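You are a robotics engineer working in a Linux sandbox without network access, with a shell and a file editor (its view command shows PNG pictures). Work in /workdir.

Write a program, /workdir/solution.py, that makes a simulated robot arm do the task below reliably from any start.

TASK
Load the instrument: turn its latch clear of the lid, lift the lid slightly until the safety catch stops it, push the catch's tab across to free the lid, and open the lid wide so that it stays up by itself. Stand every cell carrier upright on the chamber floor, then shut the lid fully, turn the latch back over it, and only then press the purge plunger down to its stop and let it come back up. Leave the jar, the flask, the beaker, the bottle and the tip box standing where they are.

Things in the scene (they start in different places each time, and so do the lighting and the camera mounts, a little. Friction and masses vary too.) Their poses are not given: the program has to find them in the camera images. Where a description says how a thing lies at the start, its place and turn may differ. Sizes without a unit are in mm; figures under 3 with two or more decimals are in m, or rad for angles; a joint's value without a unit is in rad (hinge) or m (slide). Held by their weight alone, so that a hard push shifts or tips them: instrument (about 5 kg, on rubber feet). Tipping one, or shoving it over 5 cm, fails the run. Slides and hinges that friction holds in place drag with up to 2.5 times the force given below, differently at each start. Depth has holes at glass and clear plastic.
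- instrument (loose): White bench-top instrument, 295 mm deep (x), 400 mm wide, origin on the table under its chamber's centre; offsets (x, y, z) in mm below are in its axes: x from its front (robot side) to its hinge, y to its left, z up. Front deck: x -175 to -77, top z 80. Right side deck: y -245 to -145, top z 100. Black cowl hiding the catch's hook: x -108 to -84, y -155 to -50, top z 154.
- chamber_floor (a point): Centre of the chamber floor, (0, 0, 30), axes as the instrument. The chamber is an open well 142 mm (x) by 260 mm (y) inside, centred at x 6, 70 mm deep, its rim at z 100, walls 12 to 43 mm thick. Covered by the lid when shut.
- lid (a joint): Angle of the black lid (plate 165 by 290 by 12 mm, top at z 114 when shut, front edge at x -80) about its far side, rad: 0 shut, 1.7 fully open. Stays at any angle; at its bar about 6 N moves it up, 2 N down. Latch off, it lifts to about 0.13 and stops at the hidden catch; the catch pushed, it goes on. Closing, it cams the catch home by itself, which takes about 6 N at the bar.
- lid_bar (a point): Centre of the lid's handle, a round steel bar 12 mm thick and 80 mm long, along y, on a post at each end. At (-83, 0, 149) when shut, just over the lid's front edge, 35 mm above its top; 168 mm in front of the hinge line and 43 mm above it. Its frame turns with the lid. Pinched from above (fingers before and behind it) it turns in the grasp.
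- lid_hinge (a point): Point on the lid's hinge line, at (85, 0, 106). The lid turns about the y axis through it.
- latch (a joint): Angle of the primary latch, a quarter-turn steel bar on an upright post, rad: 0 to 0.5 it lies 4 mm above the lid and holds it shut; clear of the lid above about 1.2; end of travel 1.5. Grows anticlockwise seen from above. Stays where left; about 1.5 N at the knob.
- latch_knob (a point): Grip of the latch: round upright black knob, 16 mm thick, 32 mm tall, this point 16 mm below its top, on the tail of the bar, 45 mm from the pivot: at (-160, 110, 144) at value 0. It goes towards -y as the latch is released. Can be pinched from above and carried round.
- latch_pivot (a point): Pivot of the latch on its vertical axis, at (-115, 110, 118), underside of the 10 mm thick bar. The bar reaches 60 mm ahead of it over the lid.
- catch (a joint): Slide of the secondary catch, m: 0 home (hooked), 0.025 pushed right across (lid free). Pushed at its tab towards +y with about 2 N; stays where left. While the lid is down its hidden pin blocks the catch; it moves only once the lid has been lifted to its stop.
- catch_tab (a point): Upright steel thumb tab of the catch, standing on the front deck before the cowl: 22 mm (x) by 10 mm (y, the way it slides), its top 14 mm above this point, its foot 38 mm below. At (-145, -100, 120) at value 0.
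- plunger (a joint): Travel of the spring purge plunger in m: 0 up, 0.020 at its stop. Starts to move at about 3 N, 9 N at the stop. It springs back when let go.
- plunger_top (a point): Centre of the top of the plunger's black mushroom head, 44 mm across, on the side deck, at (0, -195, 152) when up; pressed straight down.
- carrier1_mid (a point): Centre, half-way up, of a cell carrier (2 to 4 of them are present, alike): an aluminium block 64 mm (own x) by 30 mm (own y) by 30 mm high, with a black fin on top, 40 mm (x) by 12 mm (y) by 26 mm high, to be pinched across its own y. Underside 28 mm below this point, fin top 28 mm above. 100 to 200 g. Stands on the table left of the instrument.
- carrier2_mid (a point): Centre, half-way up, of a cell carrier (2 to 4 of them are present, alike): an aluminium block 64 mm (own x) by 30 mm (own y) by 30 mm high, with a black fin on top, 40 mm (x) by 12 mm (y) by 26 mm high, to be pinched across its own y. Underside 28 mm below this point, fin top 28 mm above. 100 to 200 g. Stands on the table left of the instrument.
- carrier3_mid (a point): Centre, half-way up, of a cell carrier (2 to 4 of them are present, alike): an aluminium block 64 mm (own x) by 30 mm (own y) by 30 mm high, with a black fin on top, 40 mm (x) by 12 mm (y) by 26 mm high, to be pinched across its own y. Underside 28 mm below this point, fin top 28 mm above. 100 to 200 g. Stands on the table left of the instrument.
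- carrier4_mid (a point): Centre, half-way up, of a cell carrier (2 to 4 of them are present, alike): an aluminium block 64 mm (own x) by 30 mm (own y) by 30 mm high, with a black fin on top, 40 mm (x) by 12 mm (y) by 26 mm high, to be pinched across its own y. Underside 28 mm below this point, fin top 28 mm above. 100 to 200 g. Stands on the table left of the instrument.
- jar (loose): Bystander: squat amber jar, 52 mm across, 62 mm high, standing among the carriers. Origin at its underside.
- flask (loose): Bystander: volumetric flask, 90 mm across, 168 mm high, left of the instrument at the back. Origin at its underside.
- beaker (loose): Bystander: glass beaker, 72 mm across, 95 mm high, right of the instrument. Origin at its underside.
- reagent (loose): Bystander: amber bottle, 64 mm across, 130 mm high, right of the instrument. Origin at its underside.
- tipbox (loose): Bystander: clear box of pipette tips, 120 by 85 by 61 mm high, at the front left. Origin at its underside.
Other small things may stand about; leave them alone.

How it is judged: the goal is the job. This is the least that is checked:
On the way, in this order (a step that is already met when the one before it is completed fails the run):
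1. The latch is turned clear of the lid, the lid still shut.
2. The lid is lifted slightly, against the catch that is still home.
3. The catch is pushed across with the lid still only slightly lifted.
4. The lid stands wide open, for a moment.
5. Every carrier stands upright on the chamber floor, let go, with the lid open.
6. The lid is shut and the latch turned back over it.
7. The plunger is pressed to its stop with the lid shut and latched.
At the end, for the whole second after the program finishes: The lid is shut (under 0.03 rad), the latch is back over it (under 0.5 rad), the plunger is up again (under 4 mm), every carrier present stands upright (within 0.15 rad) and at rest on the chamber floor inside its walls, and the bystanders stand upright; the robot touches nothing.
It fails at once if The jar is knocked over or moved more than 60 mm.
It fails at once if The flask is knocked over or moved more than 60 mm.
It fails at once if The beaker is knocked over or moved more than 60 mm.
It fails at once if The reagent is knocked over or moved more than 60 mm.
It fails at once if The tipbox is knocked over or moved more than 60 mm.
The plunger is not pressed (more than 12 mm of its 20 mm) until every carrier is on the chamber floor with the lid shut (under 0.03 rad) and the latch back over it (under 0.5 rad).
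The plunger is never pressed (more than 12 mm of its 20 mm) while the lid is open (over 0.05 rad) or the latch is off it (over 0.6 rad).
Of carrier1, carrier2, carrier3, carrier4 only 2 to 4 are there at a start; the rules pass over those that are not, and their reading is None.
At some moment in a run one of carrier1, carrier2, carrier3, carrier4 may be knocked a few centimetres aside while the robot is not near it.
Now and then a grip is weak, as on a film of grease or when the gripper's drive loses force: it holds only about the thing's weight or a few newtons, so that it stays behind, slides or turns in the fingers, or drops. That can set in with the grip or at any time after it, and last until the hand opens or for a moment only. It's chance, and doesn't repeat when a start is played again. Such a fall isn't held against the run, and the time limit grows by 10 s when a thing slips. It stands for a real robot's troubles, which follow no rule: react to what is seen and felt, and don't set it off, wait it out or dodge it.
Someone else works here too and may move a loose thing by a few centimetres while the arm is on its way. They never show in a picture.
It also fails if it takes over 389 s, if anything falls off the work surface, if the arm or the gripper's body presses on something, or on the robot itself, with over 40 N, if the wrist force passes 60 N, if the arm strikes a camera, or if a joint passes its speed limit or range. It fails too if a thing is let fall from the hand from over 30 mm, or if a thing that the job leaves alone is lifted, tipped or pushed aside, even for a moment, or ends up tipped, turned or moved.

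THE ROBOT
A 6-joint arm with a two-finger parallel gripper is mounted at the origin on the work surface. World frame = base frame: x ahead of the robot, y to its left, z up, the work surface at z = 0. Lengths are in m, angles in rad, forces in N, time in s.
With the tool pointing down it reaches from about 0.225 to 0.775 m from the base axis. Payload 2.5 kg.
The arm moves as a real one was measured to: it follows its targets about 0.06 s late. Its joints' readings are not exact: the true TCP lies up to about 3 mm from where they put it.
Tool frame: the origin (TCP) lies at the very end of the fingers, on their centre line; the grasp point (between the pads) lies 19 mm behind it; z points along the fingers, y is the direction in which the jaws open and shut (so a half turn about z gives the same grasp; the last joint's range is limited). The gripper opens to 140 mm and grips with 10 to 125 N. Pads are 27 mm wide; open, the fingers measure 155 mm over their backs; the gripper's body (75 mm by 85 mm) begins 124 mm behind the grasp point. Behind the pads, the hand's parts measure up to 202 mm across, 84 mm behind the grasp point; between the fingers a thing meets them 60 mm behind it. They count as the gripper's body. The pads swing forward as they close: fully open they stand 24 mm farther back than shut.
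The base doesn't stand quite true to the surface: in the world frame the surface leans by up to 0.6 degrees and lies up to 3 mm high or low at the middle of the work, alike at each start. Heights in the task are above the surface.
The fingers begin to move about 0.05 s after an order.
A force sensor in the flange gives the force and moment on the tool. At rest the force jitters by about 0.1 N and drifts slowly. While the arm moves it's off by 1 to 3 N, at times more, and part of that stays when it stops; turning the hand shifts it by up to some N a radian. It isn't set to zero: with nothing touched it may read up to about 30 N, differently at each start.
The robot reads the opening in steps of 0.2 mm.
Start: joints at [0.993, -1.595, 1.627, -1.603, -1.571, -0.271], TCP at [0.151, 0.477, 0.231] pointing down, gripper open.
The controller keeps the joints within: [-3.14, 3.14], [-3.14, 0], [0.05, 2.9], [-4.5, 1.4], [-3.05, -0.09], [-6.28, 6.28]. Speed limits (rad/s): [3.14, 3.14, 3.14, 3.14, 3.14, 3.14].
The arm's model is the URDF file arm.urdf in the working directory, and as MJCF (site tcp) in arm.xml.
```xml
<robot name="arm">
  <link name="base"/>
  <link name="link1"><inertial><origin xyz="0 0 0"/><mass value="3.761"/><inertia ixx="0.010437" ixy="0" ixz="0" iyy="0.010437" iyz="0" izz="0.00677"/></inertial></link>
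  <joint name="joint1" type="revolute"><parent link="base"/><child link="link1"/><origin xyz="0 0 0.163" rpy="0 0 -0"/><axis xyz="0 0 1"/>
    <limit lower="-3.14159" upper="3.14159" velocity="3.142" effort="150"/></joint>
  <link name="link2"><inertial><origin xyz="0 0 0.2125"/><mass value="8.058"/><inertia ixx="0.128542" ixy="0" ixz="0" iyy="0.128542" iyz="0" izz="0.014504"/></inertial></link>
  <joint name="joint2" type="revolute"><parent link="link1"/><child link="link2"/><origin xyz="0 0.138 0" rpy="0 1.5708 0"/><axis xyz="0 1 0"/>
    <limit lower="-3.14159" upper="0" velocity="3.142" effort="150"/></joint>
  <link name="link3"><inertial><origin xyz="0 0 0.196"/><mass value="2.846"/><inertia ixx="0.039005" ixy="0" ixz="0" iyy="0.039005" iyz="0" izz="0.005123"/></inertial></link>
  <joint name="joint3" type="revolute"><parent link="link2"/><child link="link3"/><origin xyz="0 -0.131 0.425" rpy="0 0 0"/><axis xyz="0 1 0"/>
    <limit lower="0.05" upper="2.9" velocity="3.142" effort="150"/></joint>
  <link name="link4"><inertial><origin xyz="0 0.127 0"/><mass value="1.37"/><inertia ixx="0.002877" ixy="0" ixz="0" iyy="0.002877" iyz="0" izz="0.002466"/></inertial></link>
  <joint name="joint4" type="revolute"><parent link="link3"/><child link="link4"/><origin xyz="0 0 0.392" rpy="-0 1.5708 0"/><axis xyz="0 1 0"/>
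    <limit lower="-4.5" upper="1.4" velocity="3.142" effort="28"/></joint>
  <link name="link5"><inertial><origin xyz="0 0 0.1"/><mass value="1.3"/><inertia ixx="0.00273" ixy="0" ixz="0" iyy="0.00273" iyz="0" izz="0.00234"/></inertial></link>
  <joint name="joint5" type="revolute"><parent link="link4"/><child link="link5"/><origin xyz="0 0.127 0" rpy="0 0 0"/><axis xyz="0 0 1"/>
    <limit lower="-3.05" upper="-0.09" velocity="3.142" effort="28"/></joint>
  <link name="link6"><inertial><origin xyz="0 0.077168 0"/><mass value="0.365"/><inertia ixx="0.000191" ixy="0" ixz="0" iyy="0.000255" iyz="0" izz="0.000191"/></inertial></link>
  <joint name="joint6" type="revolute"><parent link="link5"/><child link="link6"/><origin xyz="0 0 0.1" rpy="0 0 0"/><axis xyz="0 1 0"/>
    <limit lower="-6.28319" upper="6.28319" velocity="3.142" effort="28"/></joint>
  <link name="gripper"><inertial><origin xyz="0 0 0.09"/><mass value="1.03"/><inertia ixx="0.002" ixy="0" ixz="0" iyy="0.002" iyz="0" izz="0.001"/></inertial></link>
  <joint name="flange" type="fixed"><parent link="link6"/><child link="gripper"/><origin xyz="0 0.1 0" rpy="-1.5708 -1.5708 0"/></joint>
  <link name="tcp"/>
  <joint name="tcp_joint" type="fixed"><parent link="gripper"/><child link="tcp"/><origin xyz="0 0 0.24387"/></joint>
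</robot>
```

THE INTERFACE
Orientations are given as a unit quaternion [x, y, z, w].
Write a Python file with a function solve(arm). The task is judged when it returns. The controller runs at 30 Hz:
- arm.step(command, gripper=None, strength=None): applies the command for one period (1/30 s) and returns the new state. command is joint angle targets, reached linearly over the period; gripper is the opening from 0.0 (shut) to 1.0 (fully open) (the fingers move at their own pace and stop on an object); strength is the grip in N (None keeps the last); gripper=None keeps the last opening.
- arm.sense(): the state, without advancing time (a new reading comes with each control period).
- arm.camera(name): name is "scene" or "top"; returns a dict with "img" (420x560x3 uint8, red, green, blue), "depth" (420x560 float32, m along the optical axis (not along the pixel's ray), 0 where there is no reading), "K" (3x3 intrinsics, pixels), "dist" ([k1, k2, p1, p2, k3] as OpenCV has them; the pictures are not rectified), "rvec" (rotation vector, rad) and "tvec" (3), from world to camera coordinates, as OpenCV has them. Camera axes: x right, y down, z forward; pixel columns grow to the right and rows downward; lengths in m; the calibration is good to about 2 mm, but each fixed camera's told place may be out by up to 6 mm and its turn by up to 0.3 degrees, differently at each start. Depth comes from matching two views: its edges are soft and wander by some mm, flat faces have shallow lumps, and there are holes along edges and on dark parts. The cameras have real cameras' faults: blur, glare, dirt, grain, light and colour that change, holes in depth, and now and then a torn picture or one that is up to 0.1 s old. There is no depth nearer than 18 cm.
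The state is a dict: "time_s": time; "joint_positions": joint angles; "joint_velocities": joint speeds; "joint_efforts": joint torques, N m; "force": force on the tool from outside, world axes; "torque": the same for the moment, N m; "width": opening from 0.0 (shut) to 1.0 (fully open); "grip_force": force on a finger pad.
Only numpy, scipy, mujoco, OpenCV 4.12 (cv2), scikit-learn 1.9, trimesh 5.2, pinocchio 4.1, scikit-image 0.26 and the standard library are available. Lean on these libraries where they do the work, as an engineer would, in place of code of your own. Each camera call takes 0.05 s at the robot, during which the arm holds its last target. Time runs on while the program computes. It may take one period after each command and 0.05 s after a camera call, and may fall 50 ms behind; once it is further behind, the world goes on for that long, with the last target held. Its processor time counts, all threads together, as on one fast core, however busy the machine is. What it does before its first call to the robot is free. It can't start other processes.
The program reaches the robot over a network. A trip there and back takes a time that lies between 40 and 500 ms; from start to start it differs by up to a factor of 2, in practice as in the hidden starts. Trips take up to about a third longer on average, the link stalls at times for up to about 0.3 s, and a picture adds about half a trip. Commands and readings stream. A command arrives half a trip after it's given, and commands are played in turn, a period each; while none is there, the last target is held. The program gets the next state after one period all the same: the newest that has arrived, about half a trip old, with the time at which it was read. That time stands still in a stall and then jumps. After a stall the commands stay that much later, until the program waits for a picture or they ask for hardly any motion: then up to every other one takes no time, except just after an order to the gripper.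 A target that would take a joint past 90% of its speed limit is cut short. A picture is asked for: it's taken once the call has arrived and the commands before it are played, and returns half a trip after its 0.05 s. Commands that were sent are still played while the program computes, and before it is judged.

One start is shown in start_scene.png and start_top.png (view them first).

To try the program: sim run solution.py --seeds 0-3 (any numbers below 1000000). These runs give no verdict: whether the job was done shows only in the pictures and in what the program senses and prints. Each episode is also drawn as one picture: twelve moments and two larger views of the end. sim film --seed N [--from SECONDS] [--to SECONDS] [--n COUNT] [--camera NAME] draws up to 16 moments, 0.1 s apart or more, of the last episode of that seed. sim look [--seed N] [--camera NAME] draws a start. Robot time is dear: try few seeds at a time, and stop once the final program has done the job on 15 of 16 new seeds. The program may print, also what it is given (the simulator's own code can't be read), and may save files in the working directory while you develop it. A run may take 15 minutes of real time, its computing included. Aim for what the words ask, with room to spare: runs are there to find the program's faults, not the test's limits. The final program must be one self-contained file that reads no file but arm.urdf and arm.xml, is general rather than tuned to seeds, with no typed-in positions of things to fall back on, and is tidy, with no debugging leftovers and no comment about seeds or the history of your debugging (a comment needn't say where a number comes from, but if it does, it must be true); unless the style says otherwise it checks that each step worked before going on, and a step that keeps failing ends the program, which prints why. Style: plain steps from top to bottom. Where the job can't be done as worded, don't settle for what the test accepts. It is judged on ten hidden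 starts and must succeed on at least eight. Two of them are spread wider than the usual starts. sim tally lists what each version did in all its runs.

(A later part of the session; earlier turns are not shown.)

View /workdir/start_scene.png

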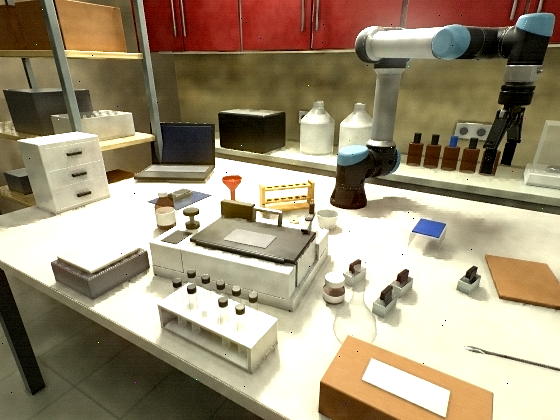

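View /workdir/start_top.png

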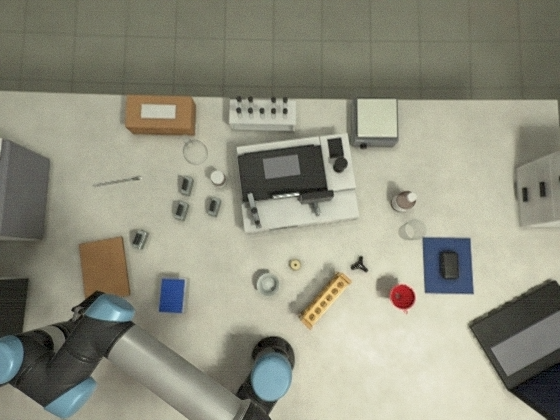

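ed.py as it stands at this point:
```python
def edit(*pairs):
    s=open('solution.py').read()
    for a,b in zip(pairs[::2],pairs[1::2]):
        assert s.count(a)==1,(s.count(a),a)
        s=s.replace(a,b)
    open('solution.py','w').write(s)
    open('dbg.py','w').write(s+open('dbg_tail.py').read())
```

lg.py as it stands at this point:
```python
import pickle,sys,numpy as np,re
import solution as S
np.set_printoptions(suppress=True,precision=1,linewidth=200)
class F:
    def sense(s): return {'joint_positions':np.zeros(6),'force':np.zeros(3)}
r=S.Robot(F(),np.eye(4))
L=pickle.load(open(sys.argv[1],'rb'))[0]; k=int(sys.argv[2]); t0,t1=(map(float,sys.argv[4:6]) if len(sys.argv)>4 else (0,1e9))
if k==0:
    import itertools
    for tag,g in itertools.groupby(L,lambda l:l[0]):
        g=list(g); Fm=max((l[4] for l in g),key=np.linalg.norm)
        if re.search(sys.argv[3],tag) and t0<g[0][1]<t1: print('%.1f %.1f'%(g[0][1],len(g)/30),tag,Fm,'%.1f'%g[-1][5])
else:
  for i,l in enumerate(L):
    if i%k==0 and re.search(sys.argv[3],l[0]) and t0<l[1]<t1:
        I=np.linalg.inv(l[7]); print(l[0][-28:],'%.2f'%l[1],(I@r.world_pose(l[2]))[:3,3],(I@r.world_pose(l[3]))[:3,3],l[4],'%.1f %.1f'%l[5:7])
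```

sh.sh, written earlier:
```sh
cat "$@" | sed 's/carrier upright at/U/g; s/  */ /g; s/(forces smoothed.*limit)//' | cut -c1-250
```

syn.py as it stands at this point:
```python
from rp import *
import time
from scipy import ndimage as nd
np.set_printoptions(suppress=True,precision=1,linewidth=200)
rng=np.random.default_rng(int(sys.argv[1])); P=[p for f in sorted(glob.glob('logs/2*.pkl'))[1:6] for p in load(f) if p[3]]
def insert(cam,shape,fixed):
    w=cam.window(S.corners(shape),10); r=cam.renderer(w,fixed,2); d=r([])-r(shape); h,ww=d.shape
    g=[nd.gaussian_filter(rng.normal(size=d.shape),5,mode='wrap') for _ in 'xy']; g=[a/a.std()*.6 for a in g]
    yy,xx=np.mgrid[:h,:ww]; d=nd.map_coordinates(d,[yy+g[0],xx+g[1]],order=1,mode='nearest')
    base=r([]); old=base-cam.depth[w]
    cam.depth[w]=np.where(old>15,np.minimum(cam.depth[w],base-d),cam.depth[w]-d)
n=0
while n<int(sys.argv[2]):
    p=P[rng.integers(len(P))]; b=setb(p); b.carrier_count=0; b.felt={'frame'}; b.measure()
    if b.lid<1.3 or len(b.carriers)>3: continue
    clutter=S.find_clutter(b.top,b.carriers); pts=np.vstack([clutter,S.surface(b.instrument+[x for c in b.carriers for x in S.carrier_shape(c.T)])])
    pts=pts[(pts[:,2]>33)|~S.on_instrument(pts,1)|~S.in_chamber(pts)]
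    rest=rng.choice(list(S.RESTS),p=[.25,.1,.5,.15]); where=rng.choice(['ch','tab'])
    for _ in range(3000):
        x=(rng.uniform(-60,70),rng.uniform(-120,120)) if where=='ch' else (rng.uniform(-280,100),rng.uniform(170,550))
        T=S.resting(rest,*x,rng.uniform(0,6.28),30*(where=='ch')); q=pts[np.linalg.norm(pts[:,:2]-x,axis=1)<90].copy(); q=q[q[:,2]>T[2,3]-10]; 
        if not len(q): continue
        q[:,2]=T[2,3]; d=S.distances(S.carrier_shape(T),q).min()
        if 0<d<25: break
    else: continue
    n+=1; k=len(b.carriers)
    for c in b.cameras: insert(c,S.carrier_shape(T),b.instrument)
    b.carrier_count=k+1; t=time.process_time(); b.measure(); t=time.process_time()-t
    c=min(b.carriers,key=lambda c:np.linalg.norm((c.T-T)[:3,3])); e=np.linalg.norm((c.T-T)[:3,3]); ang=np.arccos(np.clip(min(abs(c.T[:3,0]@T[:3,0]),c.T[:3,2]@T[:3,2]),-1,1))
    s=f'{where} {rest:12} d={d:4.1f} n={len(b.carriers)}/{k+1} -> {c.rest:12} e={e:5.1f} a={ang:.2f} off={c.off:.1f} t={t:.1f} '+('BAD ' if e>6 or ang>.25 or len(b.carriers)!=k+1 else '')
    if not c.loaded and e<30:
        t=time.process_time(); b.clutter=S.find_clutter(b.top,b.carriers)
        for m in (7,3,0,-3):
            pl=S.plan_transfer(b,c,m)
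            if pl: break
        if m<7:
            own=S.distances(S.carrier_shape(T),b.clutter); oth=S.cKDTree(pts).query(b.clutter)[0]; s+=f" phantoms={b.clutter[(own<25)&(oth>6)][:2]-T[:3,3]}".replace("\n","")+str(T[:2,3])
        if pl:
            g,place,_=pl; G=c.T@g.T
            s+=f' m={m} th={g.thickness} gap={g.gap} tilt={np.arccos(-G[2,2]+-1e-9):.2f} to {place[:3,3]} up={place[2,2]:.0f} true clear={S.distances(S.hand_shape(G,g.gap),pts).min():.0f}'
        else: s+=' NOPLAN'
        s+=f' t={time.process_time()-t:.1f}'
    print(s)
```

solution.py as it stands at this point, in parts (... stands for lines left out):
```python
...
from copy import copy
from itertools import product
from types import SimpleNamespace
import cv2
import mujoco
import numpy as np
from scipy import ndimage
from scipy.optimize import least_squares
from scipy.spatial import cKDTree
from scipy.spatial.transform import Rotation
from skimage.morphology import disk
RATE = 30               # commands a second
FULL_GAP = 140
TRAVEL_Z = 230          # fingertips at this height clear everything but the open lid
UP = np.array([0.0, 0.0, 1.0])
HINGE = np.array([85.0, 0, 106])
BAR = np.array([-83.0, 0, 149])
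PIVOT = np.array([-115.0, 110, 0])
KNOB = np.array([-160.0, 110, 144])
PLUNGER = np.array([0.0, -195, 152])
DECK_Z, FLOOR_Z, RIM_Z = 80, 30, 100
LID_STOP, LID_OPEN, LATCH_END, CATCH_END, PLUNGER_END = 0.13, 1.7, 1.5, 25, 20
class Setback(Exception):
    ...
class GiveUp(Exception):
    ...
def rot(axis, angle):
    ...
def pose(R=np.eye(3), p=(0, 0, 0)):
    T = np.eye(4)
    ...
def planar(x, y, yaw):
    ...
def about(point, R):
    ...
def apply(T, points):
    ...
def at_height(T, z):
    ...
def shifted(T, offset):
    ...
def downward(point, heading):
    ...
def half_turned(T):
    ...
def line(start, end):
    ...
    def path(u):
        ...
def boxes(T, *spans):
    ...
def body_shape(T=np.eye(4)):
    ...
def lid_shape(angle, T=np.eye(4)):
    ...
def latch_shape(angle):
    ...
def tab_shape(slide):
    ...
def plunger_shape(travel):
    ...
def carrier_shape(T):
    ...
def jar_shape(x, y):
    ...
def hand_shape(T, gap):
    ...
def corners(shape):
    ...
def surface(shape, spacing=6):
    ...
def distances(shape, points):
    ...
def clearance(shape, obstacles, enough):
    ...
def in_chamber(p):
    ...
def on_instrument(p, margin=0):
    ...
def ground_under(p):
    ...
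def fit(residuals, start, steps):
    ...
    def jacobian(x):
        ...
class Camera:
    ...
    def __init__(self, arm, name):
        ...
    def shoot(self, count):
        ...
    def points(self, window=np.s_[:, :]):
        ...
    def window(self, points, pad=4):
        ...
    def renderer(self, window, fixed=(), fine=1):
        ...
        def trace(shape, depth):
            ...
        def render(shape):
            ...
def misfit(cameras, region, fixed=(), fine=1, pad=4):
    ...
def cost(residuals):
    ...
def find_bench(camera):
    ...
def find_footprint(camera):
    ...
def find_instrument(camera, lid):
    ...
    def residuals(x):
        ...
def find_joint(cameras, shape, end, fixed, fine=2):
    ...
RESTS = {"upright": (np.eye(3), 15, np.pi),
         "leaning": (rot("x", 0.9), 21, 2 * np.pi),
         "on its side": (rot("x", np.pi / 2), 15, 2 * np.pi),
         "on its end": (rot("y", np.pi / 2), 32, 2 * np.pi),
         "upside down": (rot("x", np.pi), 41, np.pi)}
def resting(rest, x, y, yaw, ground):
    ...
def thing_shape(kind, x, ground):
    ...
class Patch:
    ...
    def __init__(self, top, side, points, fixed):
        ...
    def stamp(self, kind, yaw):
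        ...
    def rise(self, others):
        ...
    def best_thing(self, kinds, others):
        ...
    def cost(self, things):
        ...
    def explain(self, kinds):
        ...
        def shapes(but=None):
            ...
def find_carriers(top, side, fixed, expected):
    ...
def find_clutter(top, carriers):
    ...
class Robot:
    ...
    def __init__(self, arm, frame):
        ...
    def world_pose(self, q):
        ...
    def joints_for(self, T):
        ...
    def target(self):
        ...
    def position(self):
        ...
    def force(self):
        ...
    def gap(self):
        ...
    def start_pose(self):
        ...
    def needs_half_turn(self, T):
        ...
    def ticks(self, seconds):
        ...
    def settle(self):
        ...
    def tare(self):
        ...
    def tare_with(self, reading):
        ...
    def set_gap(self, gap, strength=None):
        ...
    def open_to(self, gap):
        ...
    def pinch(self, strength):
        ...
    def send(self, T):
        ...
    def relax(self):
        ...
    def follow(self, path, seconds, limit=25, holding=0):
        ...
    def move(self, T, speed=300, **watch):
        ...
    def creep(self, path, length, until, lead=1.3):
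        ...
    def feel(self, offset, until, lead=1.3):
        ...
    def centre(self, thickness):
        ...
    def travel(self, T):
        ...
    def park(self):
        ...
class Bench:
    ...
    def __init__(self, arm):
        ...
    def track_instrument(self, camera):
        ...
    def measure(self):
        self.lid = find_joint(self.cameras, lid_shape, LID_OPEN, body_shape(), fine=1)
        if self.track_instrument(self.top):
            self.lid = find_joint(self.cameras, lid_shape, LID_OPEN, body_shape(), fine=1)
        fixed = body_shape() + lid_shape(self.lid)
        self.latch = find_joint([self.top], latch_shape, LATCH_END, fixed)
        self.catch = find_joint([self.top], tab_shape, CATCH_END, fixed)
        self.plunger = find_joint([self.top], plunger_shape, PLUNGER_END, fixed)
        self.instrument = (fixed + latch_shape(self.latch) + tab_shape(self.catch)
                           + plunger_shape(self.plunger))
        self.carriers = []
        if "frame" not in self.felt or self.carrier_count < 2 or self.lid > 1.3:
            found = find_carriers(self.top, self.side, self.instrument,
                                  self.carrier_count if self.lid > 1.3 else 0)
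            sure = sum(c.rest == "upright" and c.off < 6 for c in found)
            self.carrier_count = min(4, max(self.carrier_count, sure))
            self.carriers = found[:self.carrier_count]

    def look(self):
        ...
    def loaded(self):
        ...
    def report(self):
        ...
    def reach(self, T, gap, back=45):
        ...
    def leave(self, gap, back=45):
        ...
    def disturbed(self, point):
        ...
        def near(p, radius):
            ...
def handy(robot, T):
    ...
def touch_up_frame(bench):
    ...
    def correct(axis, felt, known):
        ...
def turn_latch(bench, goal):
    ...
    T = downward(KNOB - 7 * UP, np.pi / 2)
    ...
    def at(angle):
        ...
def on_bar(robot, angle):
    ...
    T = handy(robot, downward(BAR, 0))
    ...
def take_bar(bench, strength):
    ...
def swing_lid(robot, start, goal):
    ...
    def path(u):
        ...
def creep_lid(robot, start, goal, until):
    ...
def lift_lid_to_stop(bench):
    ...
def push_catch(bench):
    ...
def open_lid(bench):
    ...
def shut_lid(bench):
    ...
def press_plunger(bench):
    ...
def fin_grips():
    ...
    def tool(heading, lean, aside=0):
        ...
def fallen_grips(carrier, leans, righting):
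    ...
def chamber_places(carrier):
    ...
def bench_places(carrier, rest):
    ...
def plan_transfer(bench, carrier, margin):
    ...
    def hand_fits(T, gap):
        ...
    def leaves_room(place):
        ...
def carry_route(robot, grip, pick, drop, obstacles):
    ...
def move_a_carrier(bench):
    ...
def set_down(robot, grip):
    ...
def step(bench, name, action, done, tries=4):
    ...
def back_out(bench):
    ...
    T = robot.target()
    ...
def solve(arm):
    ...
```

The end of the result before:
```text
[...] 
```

```bash
cd /workdir; python - <<'E'
from ed import edit
edit('c.rest == "upright" and c.off < 6 for','c.rest == "upright" and c.off < 5.3 for')
E
sed -i 's/p=\[.25,.1,.5,.15\]/p=[.3,.1,.4,.15,.05]/; s/b.carrier_count=0; b.felt/b.carrier_count=0; b.felt/' syn.py
export OMP_NUM_THREADS=1 OPENBLAS_NUM_THREADS=1; for i in 1 2 3 4; do python syn.py 1$i 16 > /tmp/s$i 2>&1 & done; wait; cat /tmp/s[1-4] | sort | grep -e BAD -e NOPLAN -e Err -e 'm=-3' -e down| cut -c1-190
(cat dbg.py hookB.py; echo "_TODO=[('upright','on its side',0),('upright','on its end',0)]") > hB.py
sim run hB.py --seeds 10 >rB.txt & sim run dbg.py --seeds 14-19 > rC.txt ; wait;  sh sh.sh r[BC].txt | grep -v -e corrected -e 'by touch' -e drawn -e printed
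```

```text
ch leaning      d= 3.5 n=4/4 -> leaning      e=  0.2 a=0.12 off=4.0 t=3.2  phantoms=[][25.6 92.7] m=-3 th=64 gap=88 tilt=0.45 to [-60. 280.  15.] up=1 true clear=-3 t=0.2
ch leaning      d= 3.5 n=4/4 -> upright      e= 15.7 a=0.90 off=6.3 t=4.5 BAD 
ch on its end   d= 4.7 n=3/4 -> upright      e= 70.9 a=1.57 off=3.7 t=4.4 BAD 
ch on its side  d= 0.5 n=4/4 -> on its side  e=  1.4 a=0.09 off=3.7 t=3.4  phantoms=[][35.3 84.5] NOPLAN t=0.3
ch on its side  d= 7.7 n=4/4 -> on its side  e=  1.4 a=0.00 off=2.8 t=2.6  phantoms=[][27.4 77.2] NOPLAN t=0.3
ch on its side  d= 8.4 n=4/4 -> on its side  e=  0.5 a=0.03 off=2.8 t=3.5  phantoms=[][ 27.4 -76.7] NOPLAN t=0.3
ch on its side  d=14.9 n=4/4 -> on its side  e=  2.1 a=0.00 off=2.9 t=3.3  phantoms=[][17.8 95. ] m=-3 th=40 gap=54 tilt=0.20 to [-60. 280.  15.] up=0 true clear=-1 t=0.3
ch on its side  d=15.8 n=3/4 -> upright      e= 73.9 a=1.57 off=3.6 t=4.4 BAD 
ch upside down  d=17.4 n=4/4 -> upside down  e=  1.9 a=0.01 off=5.3 t=3.3  phantoms=[][12.9 79.4] m=3 th=64 gap=78 tilt=0.00 to [-60. 280.  41.] up=-1 true clear=3 t=0.2
tab leaning      d= 6.1 n=3/4 -> upright      e=253.2 a=1.47 off=2.7 t=5.1 BAD 
tab on its end   d= 3.7 n=4/4 -> upright      e= 56.3 a=1.57 off=3.6 t=3.6 BAD 
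tab on its end   d= 4.0 n=3/4 -> upright      e=122.4 a=1.57 off=4.2 t=15.6 BAD 
tab on its side  d= 0.1 n=3/4 -> upright      e=469.4 a=1.57 off=3.6 t=5.1 BAD 
tab on its side  d= 0.9 n=3/4 -> upright      e=247.4 a=1.57 off=2.7 t=5.2 BAD 
tab on its side  d= 6.2 n=4/4 -> upright      e= 57.5 a=1.57 off=7.4 t=5.5 BAD 
tab on its side  d= 7.2 n=4/4 -> upright      e= 57.5 a=1.57 off=4.5 t=3.7 BAD 
tab on its side  d= 7.3 n=4/4 -> upright      e= 56.9 a=1.57 off=2.6 t=3.8 BAD 
tab on its side  d=24.8 n=4/4 -> upright      e= 74.3 a=1.57 off=2.7 t=2.4 BAD 
tab upside down  d= 8.2 n=4/4 -> upside down  e=  1.8 a=0.11 off=3.9 t=10.2  phantoms=[][-227.1  273.4] m=0 th=64 gap=78 tilt=0.79 to [-220.  320.   15.] up=0 true clear=1 t=0.2
tab upside down  d=20.3 n=4/4 -> upside down  e=  1.1 a=0.04 off=3.7 t=4.0  m=7 th=64 gap=88 tilt=0.00 to [-60. 320.  41.] up=-1 true clear=22 t=0.1
seed 10: ran (267.58 s, 10.07 s of it while the program computed)
 peaks : {'wrist_N': 28.8, 'joint_speed': 0.59}; upsets: ['carrier1 knocked at 17.3 s']
 start: lid 0.002, latch 0.14, catch -3 mm, plunger 4 mm; U [-293. 522. 15.]; U [-20. 403. 15.]
 40.1 s release the latch: lid 0.000, latch 1.47, catch -3 mm, plunger -0 mm
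 53.0 s lift the lid to its stop: lid 0.129, latch 1.49, catch -2 mm, plunger 0 mm
 65.7 s push the catch across: lid 0.129, latch 1.50, catch 26 mm, plunger 2 mm
 84.4 s open the lid: lid 1.665, latch 1.47, catch 25 mm, plunger 3 mm; U [-294. 521. 15.]; U [ 21. 397. 15.]
 106.5 s load the carriers: lid 1.666, latch 1.46, catch 24 mm, plunger 3 mm; carrier on its side at [ 21. 399. 15.]; U [-293. 521. 15.]
 127.2 s load the carriers: lid 1.666, latch 1.49, catch 25 mm, plunger 4 mm; carrier on its side at [ 22. 399. 15.]; carrier on its end at [-262. 442. 32.]
 plan on its side 2.8 7 64 88 0.79 [ 20. 400. 15.]
 151.6 s load the carriers: lid 1.666, latch 1.48, catch 25 mm, plunger 2 mm; U [ 22. 400. 15.]; carrier on its end at [-262. 441. 32.]
 plan upright 3.3 7 12 36 0.0 [ 6. -85. 45.]
 175.0 s load the carriers: lid 1.667, latch 1.46, catch 24 mm, plunger 2 mm; U [ 8. -87. 45.]; carrier on its end at [-262. 441. 32.]
 plan on its end 4.3 7 30 54 0.79 [-260. 440. 15.]
 194.9 s load the carriers: lid 1.666, latch 1.46, catch 24 mm, plunger 2 mm; U [ 6. -86. 45.]; U [-262. 442. 15.]
 plan upright 3.8 7 12 36 0.0 [ 6. -35. 45.]
 218.0 s load the carriers: lid 1.668, latch 1.47, catch 25 mm, plunger 1 mm; U [ 7. -87. 45.]; U [ 6. -36. 45.]
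 239.2 s shut the lid: lid -0.001, latch 1.47, catch -0 mm, plunger 3 mm
 251.3 s latch the lid: lid 0.003, latch 0.07, catch -0 mm, plunger 3 mm
 the plunger stopped after 19.9 mm
 264.7 s purge: lid 0.003, latch 0.07, catch 0 mm, plunger 5 mm
 done
 logs/232704730.pkl
1 run
seed 14: ran (227.11 s, 6.03 s of it while the program computed)
 peaks : {'wrist_N': 31.0, 'joint_speed': 0.6}; upsets: ['carrier4 knocked at 50.7 s']
 start: lid -0.010, latch 0.23, catch 0 mm, plunger 5 mm; U [ 2. 567. 15.]; U [ 78. 276. 15.]; U [-175. 358. 15.]
 41.5 s release the latch: lid -0.014, latch 1.50, catch -1 mm, plunger 4 mm
 54.6 s lift the lid to its stop: lid 0.122, latch 1.50, catch -2 mm, plunger 4 mm
 67.8 s push the catch across: lid 0.121, latch 1.48, catch 26 mm, plunger 4 mm
 87.0 s open the lid: lid 1.673, latch 1.49, catch 26 mm, plunger 4 mm; U [-24. 599. 15.]; U [ 76. 275. 15.]; U [-177. 358. 15.]
 108.9 s load the carriers: lid 1.671, latch 1.47, catch 26 mm, plunger 5 mm; U [-25. 599. 15.]; U [-178. 357. 15.]; U [ 9. -86. 45.]
 setback: the grip was lost
 125.4 s load the carriers: lid 1.671, latch 1.49, catch 27 mm, plunger 6 mm; U [-26. 600. 15.]; U [ 8. -86. 45.]; U [-178. 356. 15.]
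 152.4 s load the carriers: lid 1.671, latch 1.50, catch 26 mm, plunger 5 mm; U [-26. 599. 15.]; U [ 3. -35. 45.]; U [ 9. -86. 45.]
 176.3 s load the carriers: lid 1.673, latch 1.46, catch 26 mm, plunger 4 mm; U [ 9. -85. 45.]; U [ 5. -36. 45.]; U [ 3. 12. 45.]
 197.8 s shut the lid: lid -0.013, latch 1.49, catch 1 mm, plunger 5 mm
 210.1 s latch the lid: lid -0.010, latch 0.10, catch 1 mm, plunger 3 mm
 the plunger stopped after 20.2 mm
 224.2 s purge: lid -0.010, latch 0.11, catch 2 mm, plunger 4 mm
 done
 logs/232652034.pkl
seed 15: ran (202.78 s, 4.34 s of it while the program computed)
 peaks : {'wrist_N': 30.85, 'joint_speed': 0.6}; upsets: ['carrier4 knocked at 36.4 s']
 start: lid -0.000, latch 0.19, catch -0 mm, plunger 1 mm; U [-158. 232. 15.]; U [ 7. 268. 15.]; U [-113. 419. 15.]
 37.1 s release the latch: lid -0.002, latch 1.51, catch 0 mm, plunger 1 mm
 49.5 s lift the lid to its stop: lid 0.129, latch 1.48, catch 0 mm, plunger 3 mm
 61.7 s push the catch across: lid 0.127, latch 1.47, catch 25 mm, plunger 3 mm
 79.9 s open the lid: lid 1.675, latch 1.48, catch 26 mm, plunger 3 mm; U [-52. 386. 15.]; U [ 8. 269. 15.]; U [-159. 233. 15.]
 setback: the grip was lost
 92.8 s load the carriers: lid 1.672, latch 1.48, catch 24 mm, plunger 2 mm; U [-158. 233. 15.]; U [-52. 386. 15.]; U [ 8. 270. 15.]
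 113.8 s load the carriers: lid 1.676, latch 1.49, catch 25 mm, plunger 3 mm; U [-52. 387. 15.]; U [ 6. -83. 45.]; U [-157. 232. 15.]
 134.2 s load the carriers: lid 1.674, latch 1.49, catch 27 mm, plunger 2 mm; U [-52. 387. 15.]; U [ 6. -84. 45.]; U [ 7. -33. 45.]
 154.7 s load the carriers: lid 1.677, latch 1.50, catch 27 mm, plunger 1 mm; U [ 7. -34. 45.]; U [ 7. -84. 45.]; U [ 8. 22. 45.]
 175.1 s shut the lid: lid -0.002, latch 1.49, catch 2 mm, plunger 2 mm
 187.0 s latch the lid: lid -0.000, latch 0.02, catch 3 mm, plunger 3 mm
 the plunger stopped after 19.7 mm
 199.9 s purge: lid -0.000, latch 0.03, catch 2 mm, plunger 1 mm
 done
 logs/232611077.pkl
seed 16: ran (245.38 s, 7.89 s of it while the program computed)
 peaks : {'wrist_N': 31.61, 'joint_speed': 0.56}; upsets: ['carrier1 was moved 20 mm at 94.3 s']
 start: lid 0.008, latch 0.02, catch 1 mm, plunger 5 mm; U [ 10. 278. 15.]; U [-137. 339. 15.]; U [-152. 248. 15.]; U [-277. 360. 15.]
 42.5 s release the latch: lid 0.008, latch 1.53, catch 2 mm, plunger 5 mm
 57.0 s lift the lid to its stop: lid 0.136, latch 1.53, catch 1 mm, plunger 5 mm
 71.0 s push the catch across: lid 0.140, latch 1.51, catch 29 mm, plunger 5 mm
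 90.3 s open the lid: lid 1.653, latch 1.54, catch 29 mm, plunger 5 mm; U [-151. 248. 15.]; U [ 10. 278. 15.]; U [-276. 361. 15.]; U [-136. 340. 15.]
 setback: something was moved while the arm was on its way
 98.9 s load the carriers: lid 1.652, latch 1.52, catch 28 mm, plunger 5 mm; U [-277. 360. 15.]; U [-138. 339. 15.]; U [ 31. 275. 15.]; U [-151. 248. 15.]
 122.5 s load the carriers: lid 1.651, latch 1.54, catch 28 mm, plunger 5 mm; U [ 2. -84. 45.]; U [-276. 360. 15.]; U [-151. 248. 15.]; U [-138. 339. 15.]
 145.8 s load the carriers: lid 1.652, latch 1.52, catch 30 mm, plunger 5 mm; U [ 1. -85. 45.]; U [ 6. -34. 45.]; U [-137. 339. 15.]; U [-277. 360. 15.]
 169.7 s load the carriers: lid 1.651, latch 1.54, catch 32 mm, plunger 6 mm; U [ 6. 22. 45.]; U [ 6. -33. 45.]; U [ 1. -85. 45.]; U [-277. 360. 15.]
 192.5 s load the carriers: lid 1.658, latch 1.53, catch 29 mm, plunger 5 mm; U [ 2. 74. 45.]; U [ 6. -34. 45.]; U [ 4. 21. 45.]; U [ 2. -86. 45.]
 215.1 s shut the lid: lid 0.008, latch 1.50, catch 2 mm, plunger 5 mm
 227.7 s latch the lid: lid 0.009, latch 0.01, catch 2 mm, plunger 6 mm
 the plunger stopped after 20.5 mm
 241.9 s purge: lid 0.009, latch 0.03, catch 2 mm, plunger 5 mm
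 done
 logs/232682371.pkl
seed 17: ran (218.43 s, 4.09 s of it while the program computed)
 peaks : {'wrist_N': 30.91, 'joint_speed': 0.61}; upsets: ['carrier3 knocked at 42.7 s']
 start: lid 0.001, latch 0.10, catch -3 mm, plunger 3 mm; U [-135. 460. 15.]; U [-196. 571. 15.]; U [-42. 295. 15.]
 40.9 s release the latch: lid 0.000, latch 1.50, catch -3 mm, plunger 3 mm
 54.6 s lift the lid to its stop: lid 0.131, latch 1.52, catch -3 mm, plunger 3 mm
 67.8 s push the catch across: lid 0.130, latch 1.48, catch 29 mm, plunger 4 mm
 86.8 s open the lid: lid 1.661, latch 1.50, catch 28 mm, plunger 2 mm; U [-42. 294. 15.]; U [-253. 573. 15.]; U [-136. 459. 15.]
 107.6 s load the carriers: lid 1.664, latch 1.51, catch 28 mm, plunger 4 mm; U [-136. 459. 15.]; U [-252. 573. 15.]; U [ 5. -87. 45.]
 130.8 s load the carriers: lid 1.663, latch 1.50, catch 28 mm, plunger 3 mm; U [-254. 574. 15.]; U [ 5. -86. 45.]; U [ 6. -38. 45.]
 setback: the grip was lost
 142.9 s load the carriers: lid 1.664, latch 1.47, catch 28 mm, plunger 3 mm; U [-252. 574. 15.]; U [ 6. -86. 45.]; U [ 5. -36. 45.]
 167.4 s load the carriers: lid 1.664, latch 1.50, catch 27 mm, plunger 4 mm; U [ 6. -37. 45.]; U [ 6. -87. 45.]; U [ 6. 13. 45.]
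 188.8 s shut the lid: lid 0.000, latch 1.48, catch -1 mm, plunger 3 mm
 201.5 s latch the lid: lid 0.002, latch 0.12, catch -1 mm, plunger 2 mm
 the plunger stopped after 20.2 mm
 215.4 s purge: lid 0.001, latch 0.11, catch -0 mm, plunger 3 mm
 done
 logs/232643731.pkl
seed 18: ran (214.72 s, 5.42 s of it while the program computed)
 peaks : {'wrist_N': 27.29, 'joint_speed': 0.61}; upsets: ['instrument was moved 35 mm at 6.9 s', 'carrier3 knocked at 8.3 s']
 start: lid -0.000, latch 0.14, catch 2 mm, plunger 0 mm; U [-276. 232. 15.]; U [-170. 318. 15.]
 the instrument has moved by [29. 21.] mm
 setback: the instrument was moved
 59.7 s release the latch: lid 0.001, latch 1.48, catch 2 mm, plunger 2 mm
 76.1 s lift the lid to its stop: lid 0.133, latch 1.49, catch 3 mm, plunger 3 mm
 89.9 s push the catch across: lid 0.129, latch 1.46, catch 28 mm, plunger 1 mm
 109.7 s open the lid: lid 1.666, latch 1.45, catch 28 mm, plunger 2 mm; U [-216. 260. 15.]; U [-304. 212. 15.]
 135.8 s load the carriers: lid 1.667, latch 1.47, catch 29 mm, plunger 2 mm; U [-305. 212. 15.]; U [ 5. -84. 45.]
 160.6 s load the carriers: lid 1.666, latch 1.46, catch 28 mm, plunger 2 mm; U [ 6. -84. 45.]; U [ 6. -32. 45.]
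 184.2 s shut the lid: lid 0.000, latch 1.48, catch 5 mm, plunger 2 mm
 197.1 s latch the lid: lid 0.000, latch 0.02, catch 3 mm, plunger 3 mm
 the plunger stopped after 20.0 mm
 211.2 s purge: lid 0.000, latch 0.01, catch 4 mm, plunger 2 mm
 done
 logs/232938976.pkl
seed 19: ran (194.49 s, 2.88 s of it while the program computed)
 peaks : {'wrist_N': 29.87, 'joint_speed': 0.55}; upsets: ['carrier2 knocked at 13.1 s']
 start: lid 0.003, latch 0.15, catch 2 mm, plunger 5 mm; U [-198. 402. 15.]; U [-224. 252. 15.]
 40.5 s release the latch: lid 0.000, latch 1.50, catch 2 mm, plunger 4 mm
 54.5 s lift the lid to its stop: lid 0.127, latch 1.52, catch 2 mm, plunger 3 mm
 67.8 s push the catch across: lid 0.132, latch 1.53, catch 27 mm, plunger 5 mm
 86.9 s open the lid: lid 1.671, latch 1.52, catch 27 mm, plunger 4 mm; U [-226. 382. 15.]; U [-226. 251. 15.]
 109.3 s load the carriers: lid 1.672, latch 1.52, catch 26 mm, plunger 2 mm; U [-225. 382. 15.]; U [ 8. -85. 45.]
 setback: the grip was lost
 121.4 s load the carriers: lid 1.672, latch 1.50, catch 27 mm, plunger 5 mm; U [-226. 383. 15.]; U [ 7. -85. 45.]
 143.9 s load the carriers: lid 1.670, latch 1.53, catch 27 mm, plunger 5 mm; U [ 6. -35. 45.]; U [ 8. -84. 45.]
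 165.5 s shut the lid: lid -0.000, latch 1.51, catch 5 mm, plunger 5 mm
 177.9 s latch the lid: lid 0.002, latch 0.07, catch 4 mm, plunger 4 mm
 the plunger stopped after 20.1 mm
 191.4 s purge: lid 0.003, latch 0.04, catch 4 mm, plunger 4 mm
 done
 logs/232947612.pkl
6 run
```

```bash
cd /workdir; python lg.py logs/232938976.pkl 3 . 6.2 8.5; echo; python lg.py logs/232682371.pkl 3 . 93.8 95.2; echo;  python lg.py logs/232652034.pkl 4 . 118 121.5; echo; python lg.py logs/232611077.pkl 4 . 85.5 89
sed -i 's/^    print(s)$/    print(s)\n    if "BAD" in s:\n        e0=S.Patch.explain\n        def ex(p,k):\n            r=e0(p,k)\n            if np.linalg.norm(p.centre-T[:3,3])<90: print("      ",len(k),len(p.points),p.centre-T[:3,3],[(x.rest,(x.x[:2]-T[:2,3]).round(),round(float(x.off),1)) for x in r],round(p.cost(r)))\n            return r\n        S.Patch.explain=ex; b.measure(); S.Patch.explain=e0; print("      at",T[:3,3])/' syn.py
export OMP_NUM_THREADS=1 OPENBLAS_NUM_THREADS=1; for i in 1 2 3 4; do python syn.py 1$i 16 > /tmp/s$i 2>&1 & done; wait; cat /tmp/s[1-4] | grep -e BAD -e '^     '| sed 's/array//g' | cut -c1-190
```

```text
touch_up_frame/reach/tare 6.21 [-140.   10.  171.] [-140.   10.  171.] [4.1 2.3 0.3] 0.0 0.0
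touch_up_frame/reach/tare 6.29 [-140.   10.  171.] [-140.   10.  171.] [4.1 2.3 0.2] 0.0 0.0
touch_up_frame/reach/move 6.40 [-140.    10.   170.6] [-140.   10.  171.] [ 0.  -0.2  0.2] 0.0 0.0
touch_up_frame/reach/move 6.49 [-140.    10.   168.6] [-140.   10.  171.] [ 0.1 -0.   0.1] 0.0 0.0
touch_up_frame/reach/move 6.61 [-140.    10.   165.1] [-140.   10.  171.] [ 0.1 -0.   0.1] 0.0 0.0
touch_up_frame/reach/move 6.70 [-140.    10.   160.3] [-140.    10.   170.5] [0.  0.2 0.8] 0.0 0.0
touch_up_frame/reach/move 6.81 [-140.    10.   154.6] [-139.9   10.   168.3] [0.1 0.8 0.3] 0.0 0.0
touch_up_frame/reach/move 6.91 [-140.   10.  148.] [-140.    10.   164.6] [ 0.1  0.4 -0.4] 0.0 0.0
touch_up_frame/reach/move 7.00 [-140.    10.   140.9] [-140.    10.   160.2] [-0.5 -0.   0.4] 0.0 0.0
touch_up_frame/reach/move 7.10 [-140.    10.   133.5] [-140.    10.   154.4] [0.1 0.2 0.1] 0.0 0.0
touch_up_frame/reach/move 7.21 [-140.   10.  126.] [-140.    10.   147.2] [-0.5  0.3  0.8] 0.0 0.0
touch_up_frame/reach/move 7.31 [-140.    10.   118.7] [-140.    10.   140.1] [-0.3 -0.9  0. ] 0.0 0.0
touch_up_frame/reach/move 7.41 [-140.    10.   111.7] [-140.    10.   132.7] [ 0.3  0.7 -0.2] 0.0 0.0
touch_up_frame/reach/move 7.51 [-140.    10.   105.4] [-140.    10.   125.2] [0.1 0.1 0.6] 0.0 0.0
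touch_up_frame/reach/move 7.61 [-140.   10.  100.] [-140.    10.   117.9] [0.1 0.6 0.4] 0.0 0.0
touch_up_frame/reach/move 7.71 [-140.    10.    95.6] [-140.   10.  111.] [0.1 0.8 0.4] 0.0 0.0
touch_up_frame/reach/move 7.81 [-140.    10.    92.6] [-140.    10.   104.8] [-0.2  0.2 -0. ] 0.0 0.0
touch_up_frame/reach/move 7.90 [-140.    10.    91.1] [-140.    10.    99.8] [ 0.2  0.1 -0. ] 0.0 0.0
touch_up_frame/tare/settle 7.97 [-140.   10.   91.] [-140.    10.    96.5] [-0.2 -0.3 -0.1] 0.0 0.0
touch_up_frame/tare/settle 8.10 [-140.   10.   91.] [-140.1   10.    92.5] [-0.2  0.4  0.1] 0.0 0.0
touch_up_frame/tare/settle 8.21 [-140.   10.   91.] [-140.1   10.    91. ] [-0.2  0.4 -0.1] 0.0 0.0
touch_up_frame/tare 8.30 [-140.   10.   91.] [-140.   10.   91.] [-0.2  0.3  0.3] 0.0 0.0
touch_up_frame/tare 8.40 [-140.   10.   91.] [-140.   10.   91.] [0.  0.4 0.5] 0.0 0.0

move_a_carrier/travel/move 93.81 [-193.6  359.   230. ] [-344.4  418.9  230.1] [-1.6  3.4  0.4] 36.0 0.0
move_a_carrier/travel/move 93.90 [-144.2  339.4  230. ] [-301.3  401.9  230.1] [-1.  -0.4  1.1] 36.0 0.0
move_a_carrier/travel/move 94.01 [-98.2 321.2 230. ] [-247.3  380.5  230.2] [-2.2  0.2 -0.6] 36.0 0.0
move_a_carrier/travel/move 94.11 [-57.8 305.2 230. ] [-196.4  360.3  230.2] [ 0.8 -0.2 -1. ] 36.0 0.0
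move_a_carrier/travel/move 94.21 [-25.  292.2 230. ] [-146.9  340.6  230.1] [ 0.5 -0.4 -0.5] 36.0 0.0
move_a_carrier/travel/move 94.30 [ -1.9 283.  230. ] [-104.4  323.7  230.1] [-0.2 -0.3 -0.2] 36.0 0.0
move_a_carrier/travel/move 94.41 [  9.4 278.5 230. ] [-59.9 306.  230. ] [ 1.6 -0.4  1.1] 36.0 0.0
move_a_carrier/travel/move 94.51 [ 10.2 278.2 226.6] [-26.7 292.7 229.8] [ 0.3 -0.3  1.1] 36.0 0.0
move_a_carrier/travel/move 94.61 [ 10.2 278.2 211.2] [ -3.  283.3 229.7] [ 0.3 -0.4 -0.6] 36.0 0.0
move_a_carrier/travel/move 94.70 [ 10.2 278.2 187.8] [  8.4 278.6 229.6] [ 1.4 -0.5 -0.3] 36.0 0.0
move_a_carrier/travel/move 94.80 [ 10.2 278.2 161. ] [ 10.7 278.  227.3] [-0.1 -0.3  2.1] 36.0 0.0
move_a_carrier/travel/move 94.89 [ 10.2 278.2 135.9] [ 10.7 278.3 215.6] [ 0.2 -0.1  0.9] 36.0 0.0
move_a_carrier/travel/move 95.00 [ 10.2 278.2 117.3] [ 10.5 278.3 191.5] [ 0.9 -1.3  0.3] 36.0 0.0
move_a_carrier/travel/move 95.11 [ 10.2 278.2 110. ] [ 10.3 278.2 162.7] [-1.3  0.3 -0. ] 36.0 0.0

move_a_carrier/feel/creep 118.07 [-177.7  357.    46.1] [-177.7  357.    47.6] [0.1 0.2 0.1] 36.0 0.0
move_a_carrier/feel/creep 118.20 [-177.7  357.    45.1] [-177.7  357.    46.7] [0.2 0.  0.5] 36.0 0.0
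move_a_carrier/feel/creep 118.31 [-177.7  357.    44.3] [-177.7  357.    46.1] [-0.  -0.1 -0.3] 36.0 0.0
move_a_carrier/feel/creep 118.46 [-177.7  357.    43.4] [-177.7  357.    45. ] [ 0.2  0.  -0.2] 36.0 0.0
move_a_carrier/feel/creep 118.60 [-177.7  357.    42.6] [-177.7  357.    44.2] [0.2 0.1 0.3] 36.0 0.0
move_a_carrier/feel/creep 118.73 [-177.7  357.    41.7] [-177.7  357.    43.2] [ 0.1 -0.2  0.4] 36.0 0.0
move_a_carrier/feel/creep 118.87 [-177.7  357.    40.9] [-177.7  357.    42.4] [ 0.2 -0.2  0.4] 36.0 0.0
move_a_carrier/feel/creep 118.99 [-177.7  357.    40. ] [-177.7  357.    41.6] [-0.4 -0.3  0.1] 36.0 0.0
move_a_carrier/feel/creep 119.12 [-177.7  357.    39.1] [-177.7  357.    40.7] [ 0.5 -0.2  0.1] 36.0 0.0
move_a_carrier/feel/creep 119.27 [-177.7  357.    38.3] [-177.7  357.    39.8] [-0.1 -0.2  0.4] 36.0 0.0
move_a_carrier/feel/creep 119.39 [-177.7  357.    37.3] [-177.7  357.    39. ] [-0.2  0.1  0.2] 36.0 0.0
move_a_carrier/feel/creep 119.53 [-177.7  357.    36.7] [-177.7  357.    38.1] [-0.3 -0.2  0. ] 36.0 0.0
move_a_carrier/feel/creep 119.65 [-177.7  357.    35.6] [-177.7  357.    37.3] [-0.3 -0.3 -0.1] 36.0 0.0
move_a_carrier/feel/creep 119.80 [-177.7  357.    35.5] [-177.6  357.    36.4] [-0.  -0.3 -0.2] 36.0 0.0
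move_a_carrier/feel/creep 119.92 [-177.7  357.    35.5] [-177.7  357.    35.6] [-0.4  0.3 -0.1] 36.0 0.0
move_a_carrier/feel/creep 120.07 [-177.7  357.    35.5] [-177.7  357.    35.5] [-0.3 -0.3  0.2] 36.0 0.0
move_a_carrier/feel/creep 120.20 [-177.7  357.    35.5] [-177.7  357.    35.5] [-0.4 -0.   0. ] 36.0 0.0
move_a_carrier/feel/creep 120.33 [-177.7  357.    35.5] [-177.7  357.    35.5] [-0.4 -0.   0.1] 36.0 0.0
move_a_carrier/feel/creep 120.44 [-177.7  357.    35.5] [-177.7  357.    35.5] [-0.3 -0.   0.1] 36.0 0.0
move_a_carrier/feel/creep 120.44 [-177.7  357.    35.5] [-177.7  357.    35.5] [-0.3 -0.   0.1] 36.0 0.0
move_a_carrier/pinch 120.72 [-177.7  357.    35.5] [-177.7  357.    35.5] [-0.3 -0.1 -0.1] 36.0 0.0
move_a_carrier/pinch 120.87 [-177.7  357.    35.5] [-177.7  357.    35.5] [-0.4 -0.   0.1] 36.0 0.0
move_a_carrier/pinch 120.99 [-177.7  357.    35.5] [-177.7  357.    35.5] [-0.4 -0.   0. ] 24.0 0.0
move_a_carrier/pinch 121.12 [-177.7  357.    35.5] [-177.6  357.    35.6] [-0.1 -0.1  0.4] 10.8 23.7
move_a_carrier/pinch 121.26 [-177.7  357.    35.5] [-177.6  357.    35.6] [-0.2 -0.1  0.6] 10.8 23.7
move_a_carrier/pinch 121.39 [-177.7  357.    35.5] [-177.6  357.    35.5] [-0.  -0.3 -0. ] 11.4 10.6

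move_a_carrier/move 85.53 [  8.  268.6  92. ] [  8.  268.7 109.7] [0.1 0.1 0.7] 36.0 0.0
move_a_carrier/move 85.67 [  8.  268.6  77. ] [  8.2 268.7 102. ] [-0.4  0.3  1.5] 36.0 0.0
move_a_carrier/move 85.79 [  8.  268.6  70. ] [  8.  268.7  88.8] [1.  0.8 1.1] 36.0 0.0
move_a_carrier/move 85.93 [  8.  268.6  69.1] [  7.8 268.6  74. ] [0.4 0.3 0.3] 36.0 0.0
move_a_carrier/move 86.07 [  8.  268.6  66.6] [  7.8 268.6  69.6] [0.1 0.2 0.2] 36.0 0.0
move_a_carrier/move 86.21 [  8.  268.6  62.9] [  8.  268.6  68.4] [-0.1  0.   0.3] 36.0 0.0
move_a_carrier/move 86.33 [  8.  268.6  58.3] [  8.  268.6  65.7] [-0.3  0.3  0.9] 36.0 0.0
move_a_carrier/move 86.47 [  8.  268.6  53.4] [  8.  268.6  61.7] [0.1 0.6 0.5] 36.0 0.0
move_a_carrier/move 86.60 [  8.  268.6  48.4] [  8.  268.6  57. ] [ 0.2 -0.4  0.6] 36.0 0.0
move_a_carrier/move 86.74 [  8.  268.6  43.7] [  8.  268.6  51.7] [ 0.4 -0.2  0.4] 36.0 0.0
move_a_carrier/move 86.88 [  8.  268.6  39.8] [  8.  268.6  46.8] [-0.  -0.1 -0.3] 36.0 0.0
move_a_carrier/move 87.01 [  8.  268.6  36.9] [  7.9 268.6  42.3] [-0.2  0.7  0.7] 36.0 0.0
move_a_carrier/move 87.14 [  8.  268.6  35.6] [  7.9 268.6  38.7] [-0.3  0.6  0.4] 36.0 0.0
move_a_carrier/settle 87.27 [  8.  268.6  35.5] [  7.9 268.6  36.4] [ 0.  -0.   0.4] 36.0 0.0
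move_a_carrier/pinch 87.40 [  8.  268.6  35.5] [  7.9 268.6  35.5] [-0.   0.2  0.5] 36.0 0.0
move_a_carrier/pinch 87.54 [  8.  268.6  35.5] [  8.  268.6  35.5] [0.  0.3 0.7] 36.0 0.0
move_a_carrier/pinch 87.67 [  8.  268.6  35.5] [  8.  268.6  35.5] [-0.   0.1  0.6] 17.8 0.0
move_a_carrier/pinch 87.80 [  8.  268.6  35.5] [  8.  268.7  35.5] [0.1 0.  0.5] 10.8 23.6
move_a_carrier/pinch 87.93 [  8.  268.6  35.5] [  8.  268.6  35.5] [0.  0.2 0.3] 10.8 23.6
move_a_carrier/pinch 88.08 [  8.  268.6  35.5] [  7.9 268.6  35.5] [0.3 0.1 0. ] 11.7 4.4
move_a_carrier/pinch 88.20 [  8.  268.6  35.5] [  7.9 268.6  35.5] [ 0.2  0.2 -0. ] 11.7 4.3
move_a_carrier/move 88.34 [  8.  268.6  39.4] [  8.  268.6  35.5] [ 0.2  0.  -0.1] 11.7 4.3
move_a_carrier/move 88.47 [  8.  268.6  54.5] [  7.9 268.6  35.6] [-0.3 -0.2 -0.4] 11.7 4.3
move_a_carrier/move 88.59 [  8.  268.6  77.3] [  7.7 268.5  41.6] [-0.2  0.5 -1.2] 11.7 3.8
move_a_carrier/move 88.72 [  8.  268.6 103.6] [  7.8 268.6  58.6] [ 1.   0.9 -1.3] 5.7 0.0
move_a_carrier/settle 88.87 [  8.  268.6 110.3] [  7.9 268.6  84.1] [-0.1  0.1 -0.3] 0.0 0.0
move_a_carrier/settle 88.97 [  8.  268.6 110.3] [  8.1 268.7 105.5] [-0.7  0.1  3.4] 0.0 0.0
tab on its end   d= 4.0 n=3/4 -> upright      e=122.4 a=1.57 off=4.2 t=15.3 BAD 
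       2 169 [38.8 24.9 21.7] [('jar', ([37., 23.]), 6.9)] 2158
       2 156 [-2.8  7.4 13.2] [('jar', ([6., 7.]), 9.7), ('upright', ([37., 30.]), 13.7)] 2090
       6 169 [38.8 24.9 21.7] [('leaning', ([ 4., 14.]), 10.5), ('jar', ([39., 23.]), 5.2)] 1666
       6 156 [-2.8  7.4 13.2] [('upright', ([-3.,  5.]), 10.9), ('on its end', ([37., 19.]), 10.7), ('on its side', ([14., 27.]), 10.6)] 2172
      at [-172.5  186.5   32. ]
tab on its side  d= 0.1 n=3/4 -> upright      e=469.4 a=1.57 off=3.6 t=5.0 BAD 
       2 252 [ -2.6 -11.3   9.4] [('upright', ([13.,  8.]), 10.1), ('upright', ([ 39., -33.]), 7.5), ('upright', ([79., -8.]), inf)] 8310
       6 252 [ -2.6 -11.3   9.4] [('on its side', ([ 1., -0.]), 2.5)] 10150
      at [ 69.2 479.1  15. ]
tab on its end   d= 3.7 n=4/4 -> upright      e= 56.3 a=1.57 off=3.6 t=3.5 BAD 
       2 149 [ 40.2 -35.4   2.9] [('upright', ([ 43., -32.]), 3.6)] 2372
       2 218 [-5.2 -4.4 11.2] [('upright', ([-7.,  4.]), 7.9), ('upright', ([ 43., -32.]), 3.2), ('upright', ([ -5., -10.]), 7.5)] 1659
      at [-224.  430.   32.]
tab on its side  d= 0.9 n=3/4 -> upright      e=247.4 a=1.57 off=2.7 t=5.1 BAD 
       2 255 [ 4.1  2.  10.9] [('upright', ([61.,  3.]), inf), ('upright', ([ 31., -10.]), 9.2), ('upright', ([21., 28.]), 12.2)] 9061
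       6 255 [ 4.1  2.  10.9] [('on its side', ([ 2., -1.]), 2.4)] 10059
      at [ 66.5 423.1  15. ]
tab on its side  d= 6.2 n=4/4 -> upright      e= 57.5 a=1.57 off=7.4 t=5.3 BAD 
       2 245 [-8.5  0.7  9.5] [('upright', ([11., -8.]), 9.3), ('upright', ([15., 55.]), 7.4), ('upright', ([ 62., -30.]), inf)] 9636
       6 245 [-8.5  0.7  9.5] [('on its side', ([2., 4.]), 2.1)] 10906
      at [ 92.7 388.9  15. ]
tab on its side  d= 7.2 n=4/4 -> upright      e= 57.5 a=1.57 off=4.5 t=3.6 BAD 
       2 237 [ 3.9 -5.3  9.2] [('upright', ([ 1., -0.]), 7.3), ('upright', ([-53.,  27.]), 4.3), ('upright', ([ 81., -13.]), 15.3)] 2193
       2 119 [-52.3  25.5  19.5] [('upright', ([-51.,  27.]), 4.5)] 1524
      at [-230.7  212.6   15. ]
ch leaning      d= 3.5 n=4/4 -> upright      e= 15.7 a=0.90 off=6.3 t=4.4 BAD 
       2 286 [-6.   2.6 13.8] [('upright', ([-14.,   0.]), 6.3), ('jar', ([  8., -55.]), 10.8), ('jar', ([ 7., 12.]), 5.6)] 900
       2 99 [ 10.8 -54.1  15.2] [('upright', ([  9., -55.]), 3.7)] 1014
       6 286 [-6.   2.6 13.8] [('leaning', ([ 1., -1.]), 3.6)] 958
      at [-5.3 70.1 51. ]
tab on its side  d= 7.3 n=4/4 -> upright      e= 56.9 a=1.57 off=2.6 t=3.8 BAD 
       2 233 [-8.2  3.   9.2] [('upright', ([30., 63.]), inf), ('upright', ([ 53., -20.]), 2.6), ('upright', ([12.,  6.]), 10.5)] 8669
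      at [ 92.1 374.6  15. ]
tab on its side  d=24.8 n=4/4 -> upright      e= 74.3 a=1.57 off=2.7 t=2.3 BAD 
       2 248 [1.7 0.2 9.4] [('upright', ([3., 2.]), 6.6), ('upright', ([-73., -20.]), 2.7)] 1938
       2 149 [-75.6 -23.   19.9] [('upright', ([-72., -20.]), 2.7)] 1750
      at [-108.1  417.6   15. ]
ch on its side  d=15.8 n=3/4 -> upright      e= 73.9 a=1.57 off=3.6 t=4.3 BAD 
       2 281 [ 0.3 -9.2 10.9] [('jar', ([-9., -6.]), 3.9), ('jar', ([ -0., -73.]), 10.7), ('jar', ([11., -4.]), 6.2)] 897
       2 99 [ -6.3 -72.6  21.2] [('upright', ([ -7., -74.]), 3.6)] 894
       6 281 [ 0.3 -9.2 10.9] [('on its side', ([0., 0.]), 3.2)] 980
      at [11.8 88.6 45. ]
ch on its end   d= 4.7 n=3/4 -> upright      e= 70.9 a=1.57 off=3.7 t=4.3 BAD 
       2 214 [-5.3 -2.8 16.4] [('upright', ([16., 10.]), 10.6), ('jar', ([-42., -51.]), 8.8), ('upright', ([-0., -8.]), 8.9)] 758
       2 130 [-44.8 -51.2   2.9] [('upright', ([-46., -51.]), 3.7)] 898
       6 214 [-5.3 -2.8 16.4] [('on its end', ([-0.,  2.]), 4.9)] 871
      at [ 51.2 -33.7  62. ]
tab leaning      d= 6.1 n=3/4 -> upright      e=253.2 a=1.47 off=2.7 t=5.0 BAD 
       2 275 [-4.2  6.9 13.8] [('jar', ([36., 17.]), 12.8), ('upright', ([-13.,  14.]), 7.6), ('upright', ([47., 64.]), inf)] 10549
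       6 275 [-4.2  6.9 13.8] [('leaning', ([2., 2.]), 3.3)] 12048
      at [ 72. 425.  21.]
```

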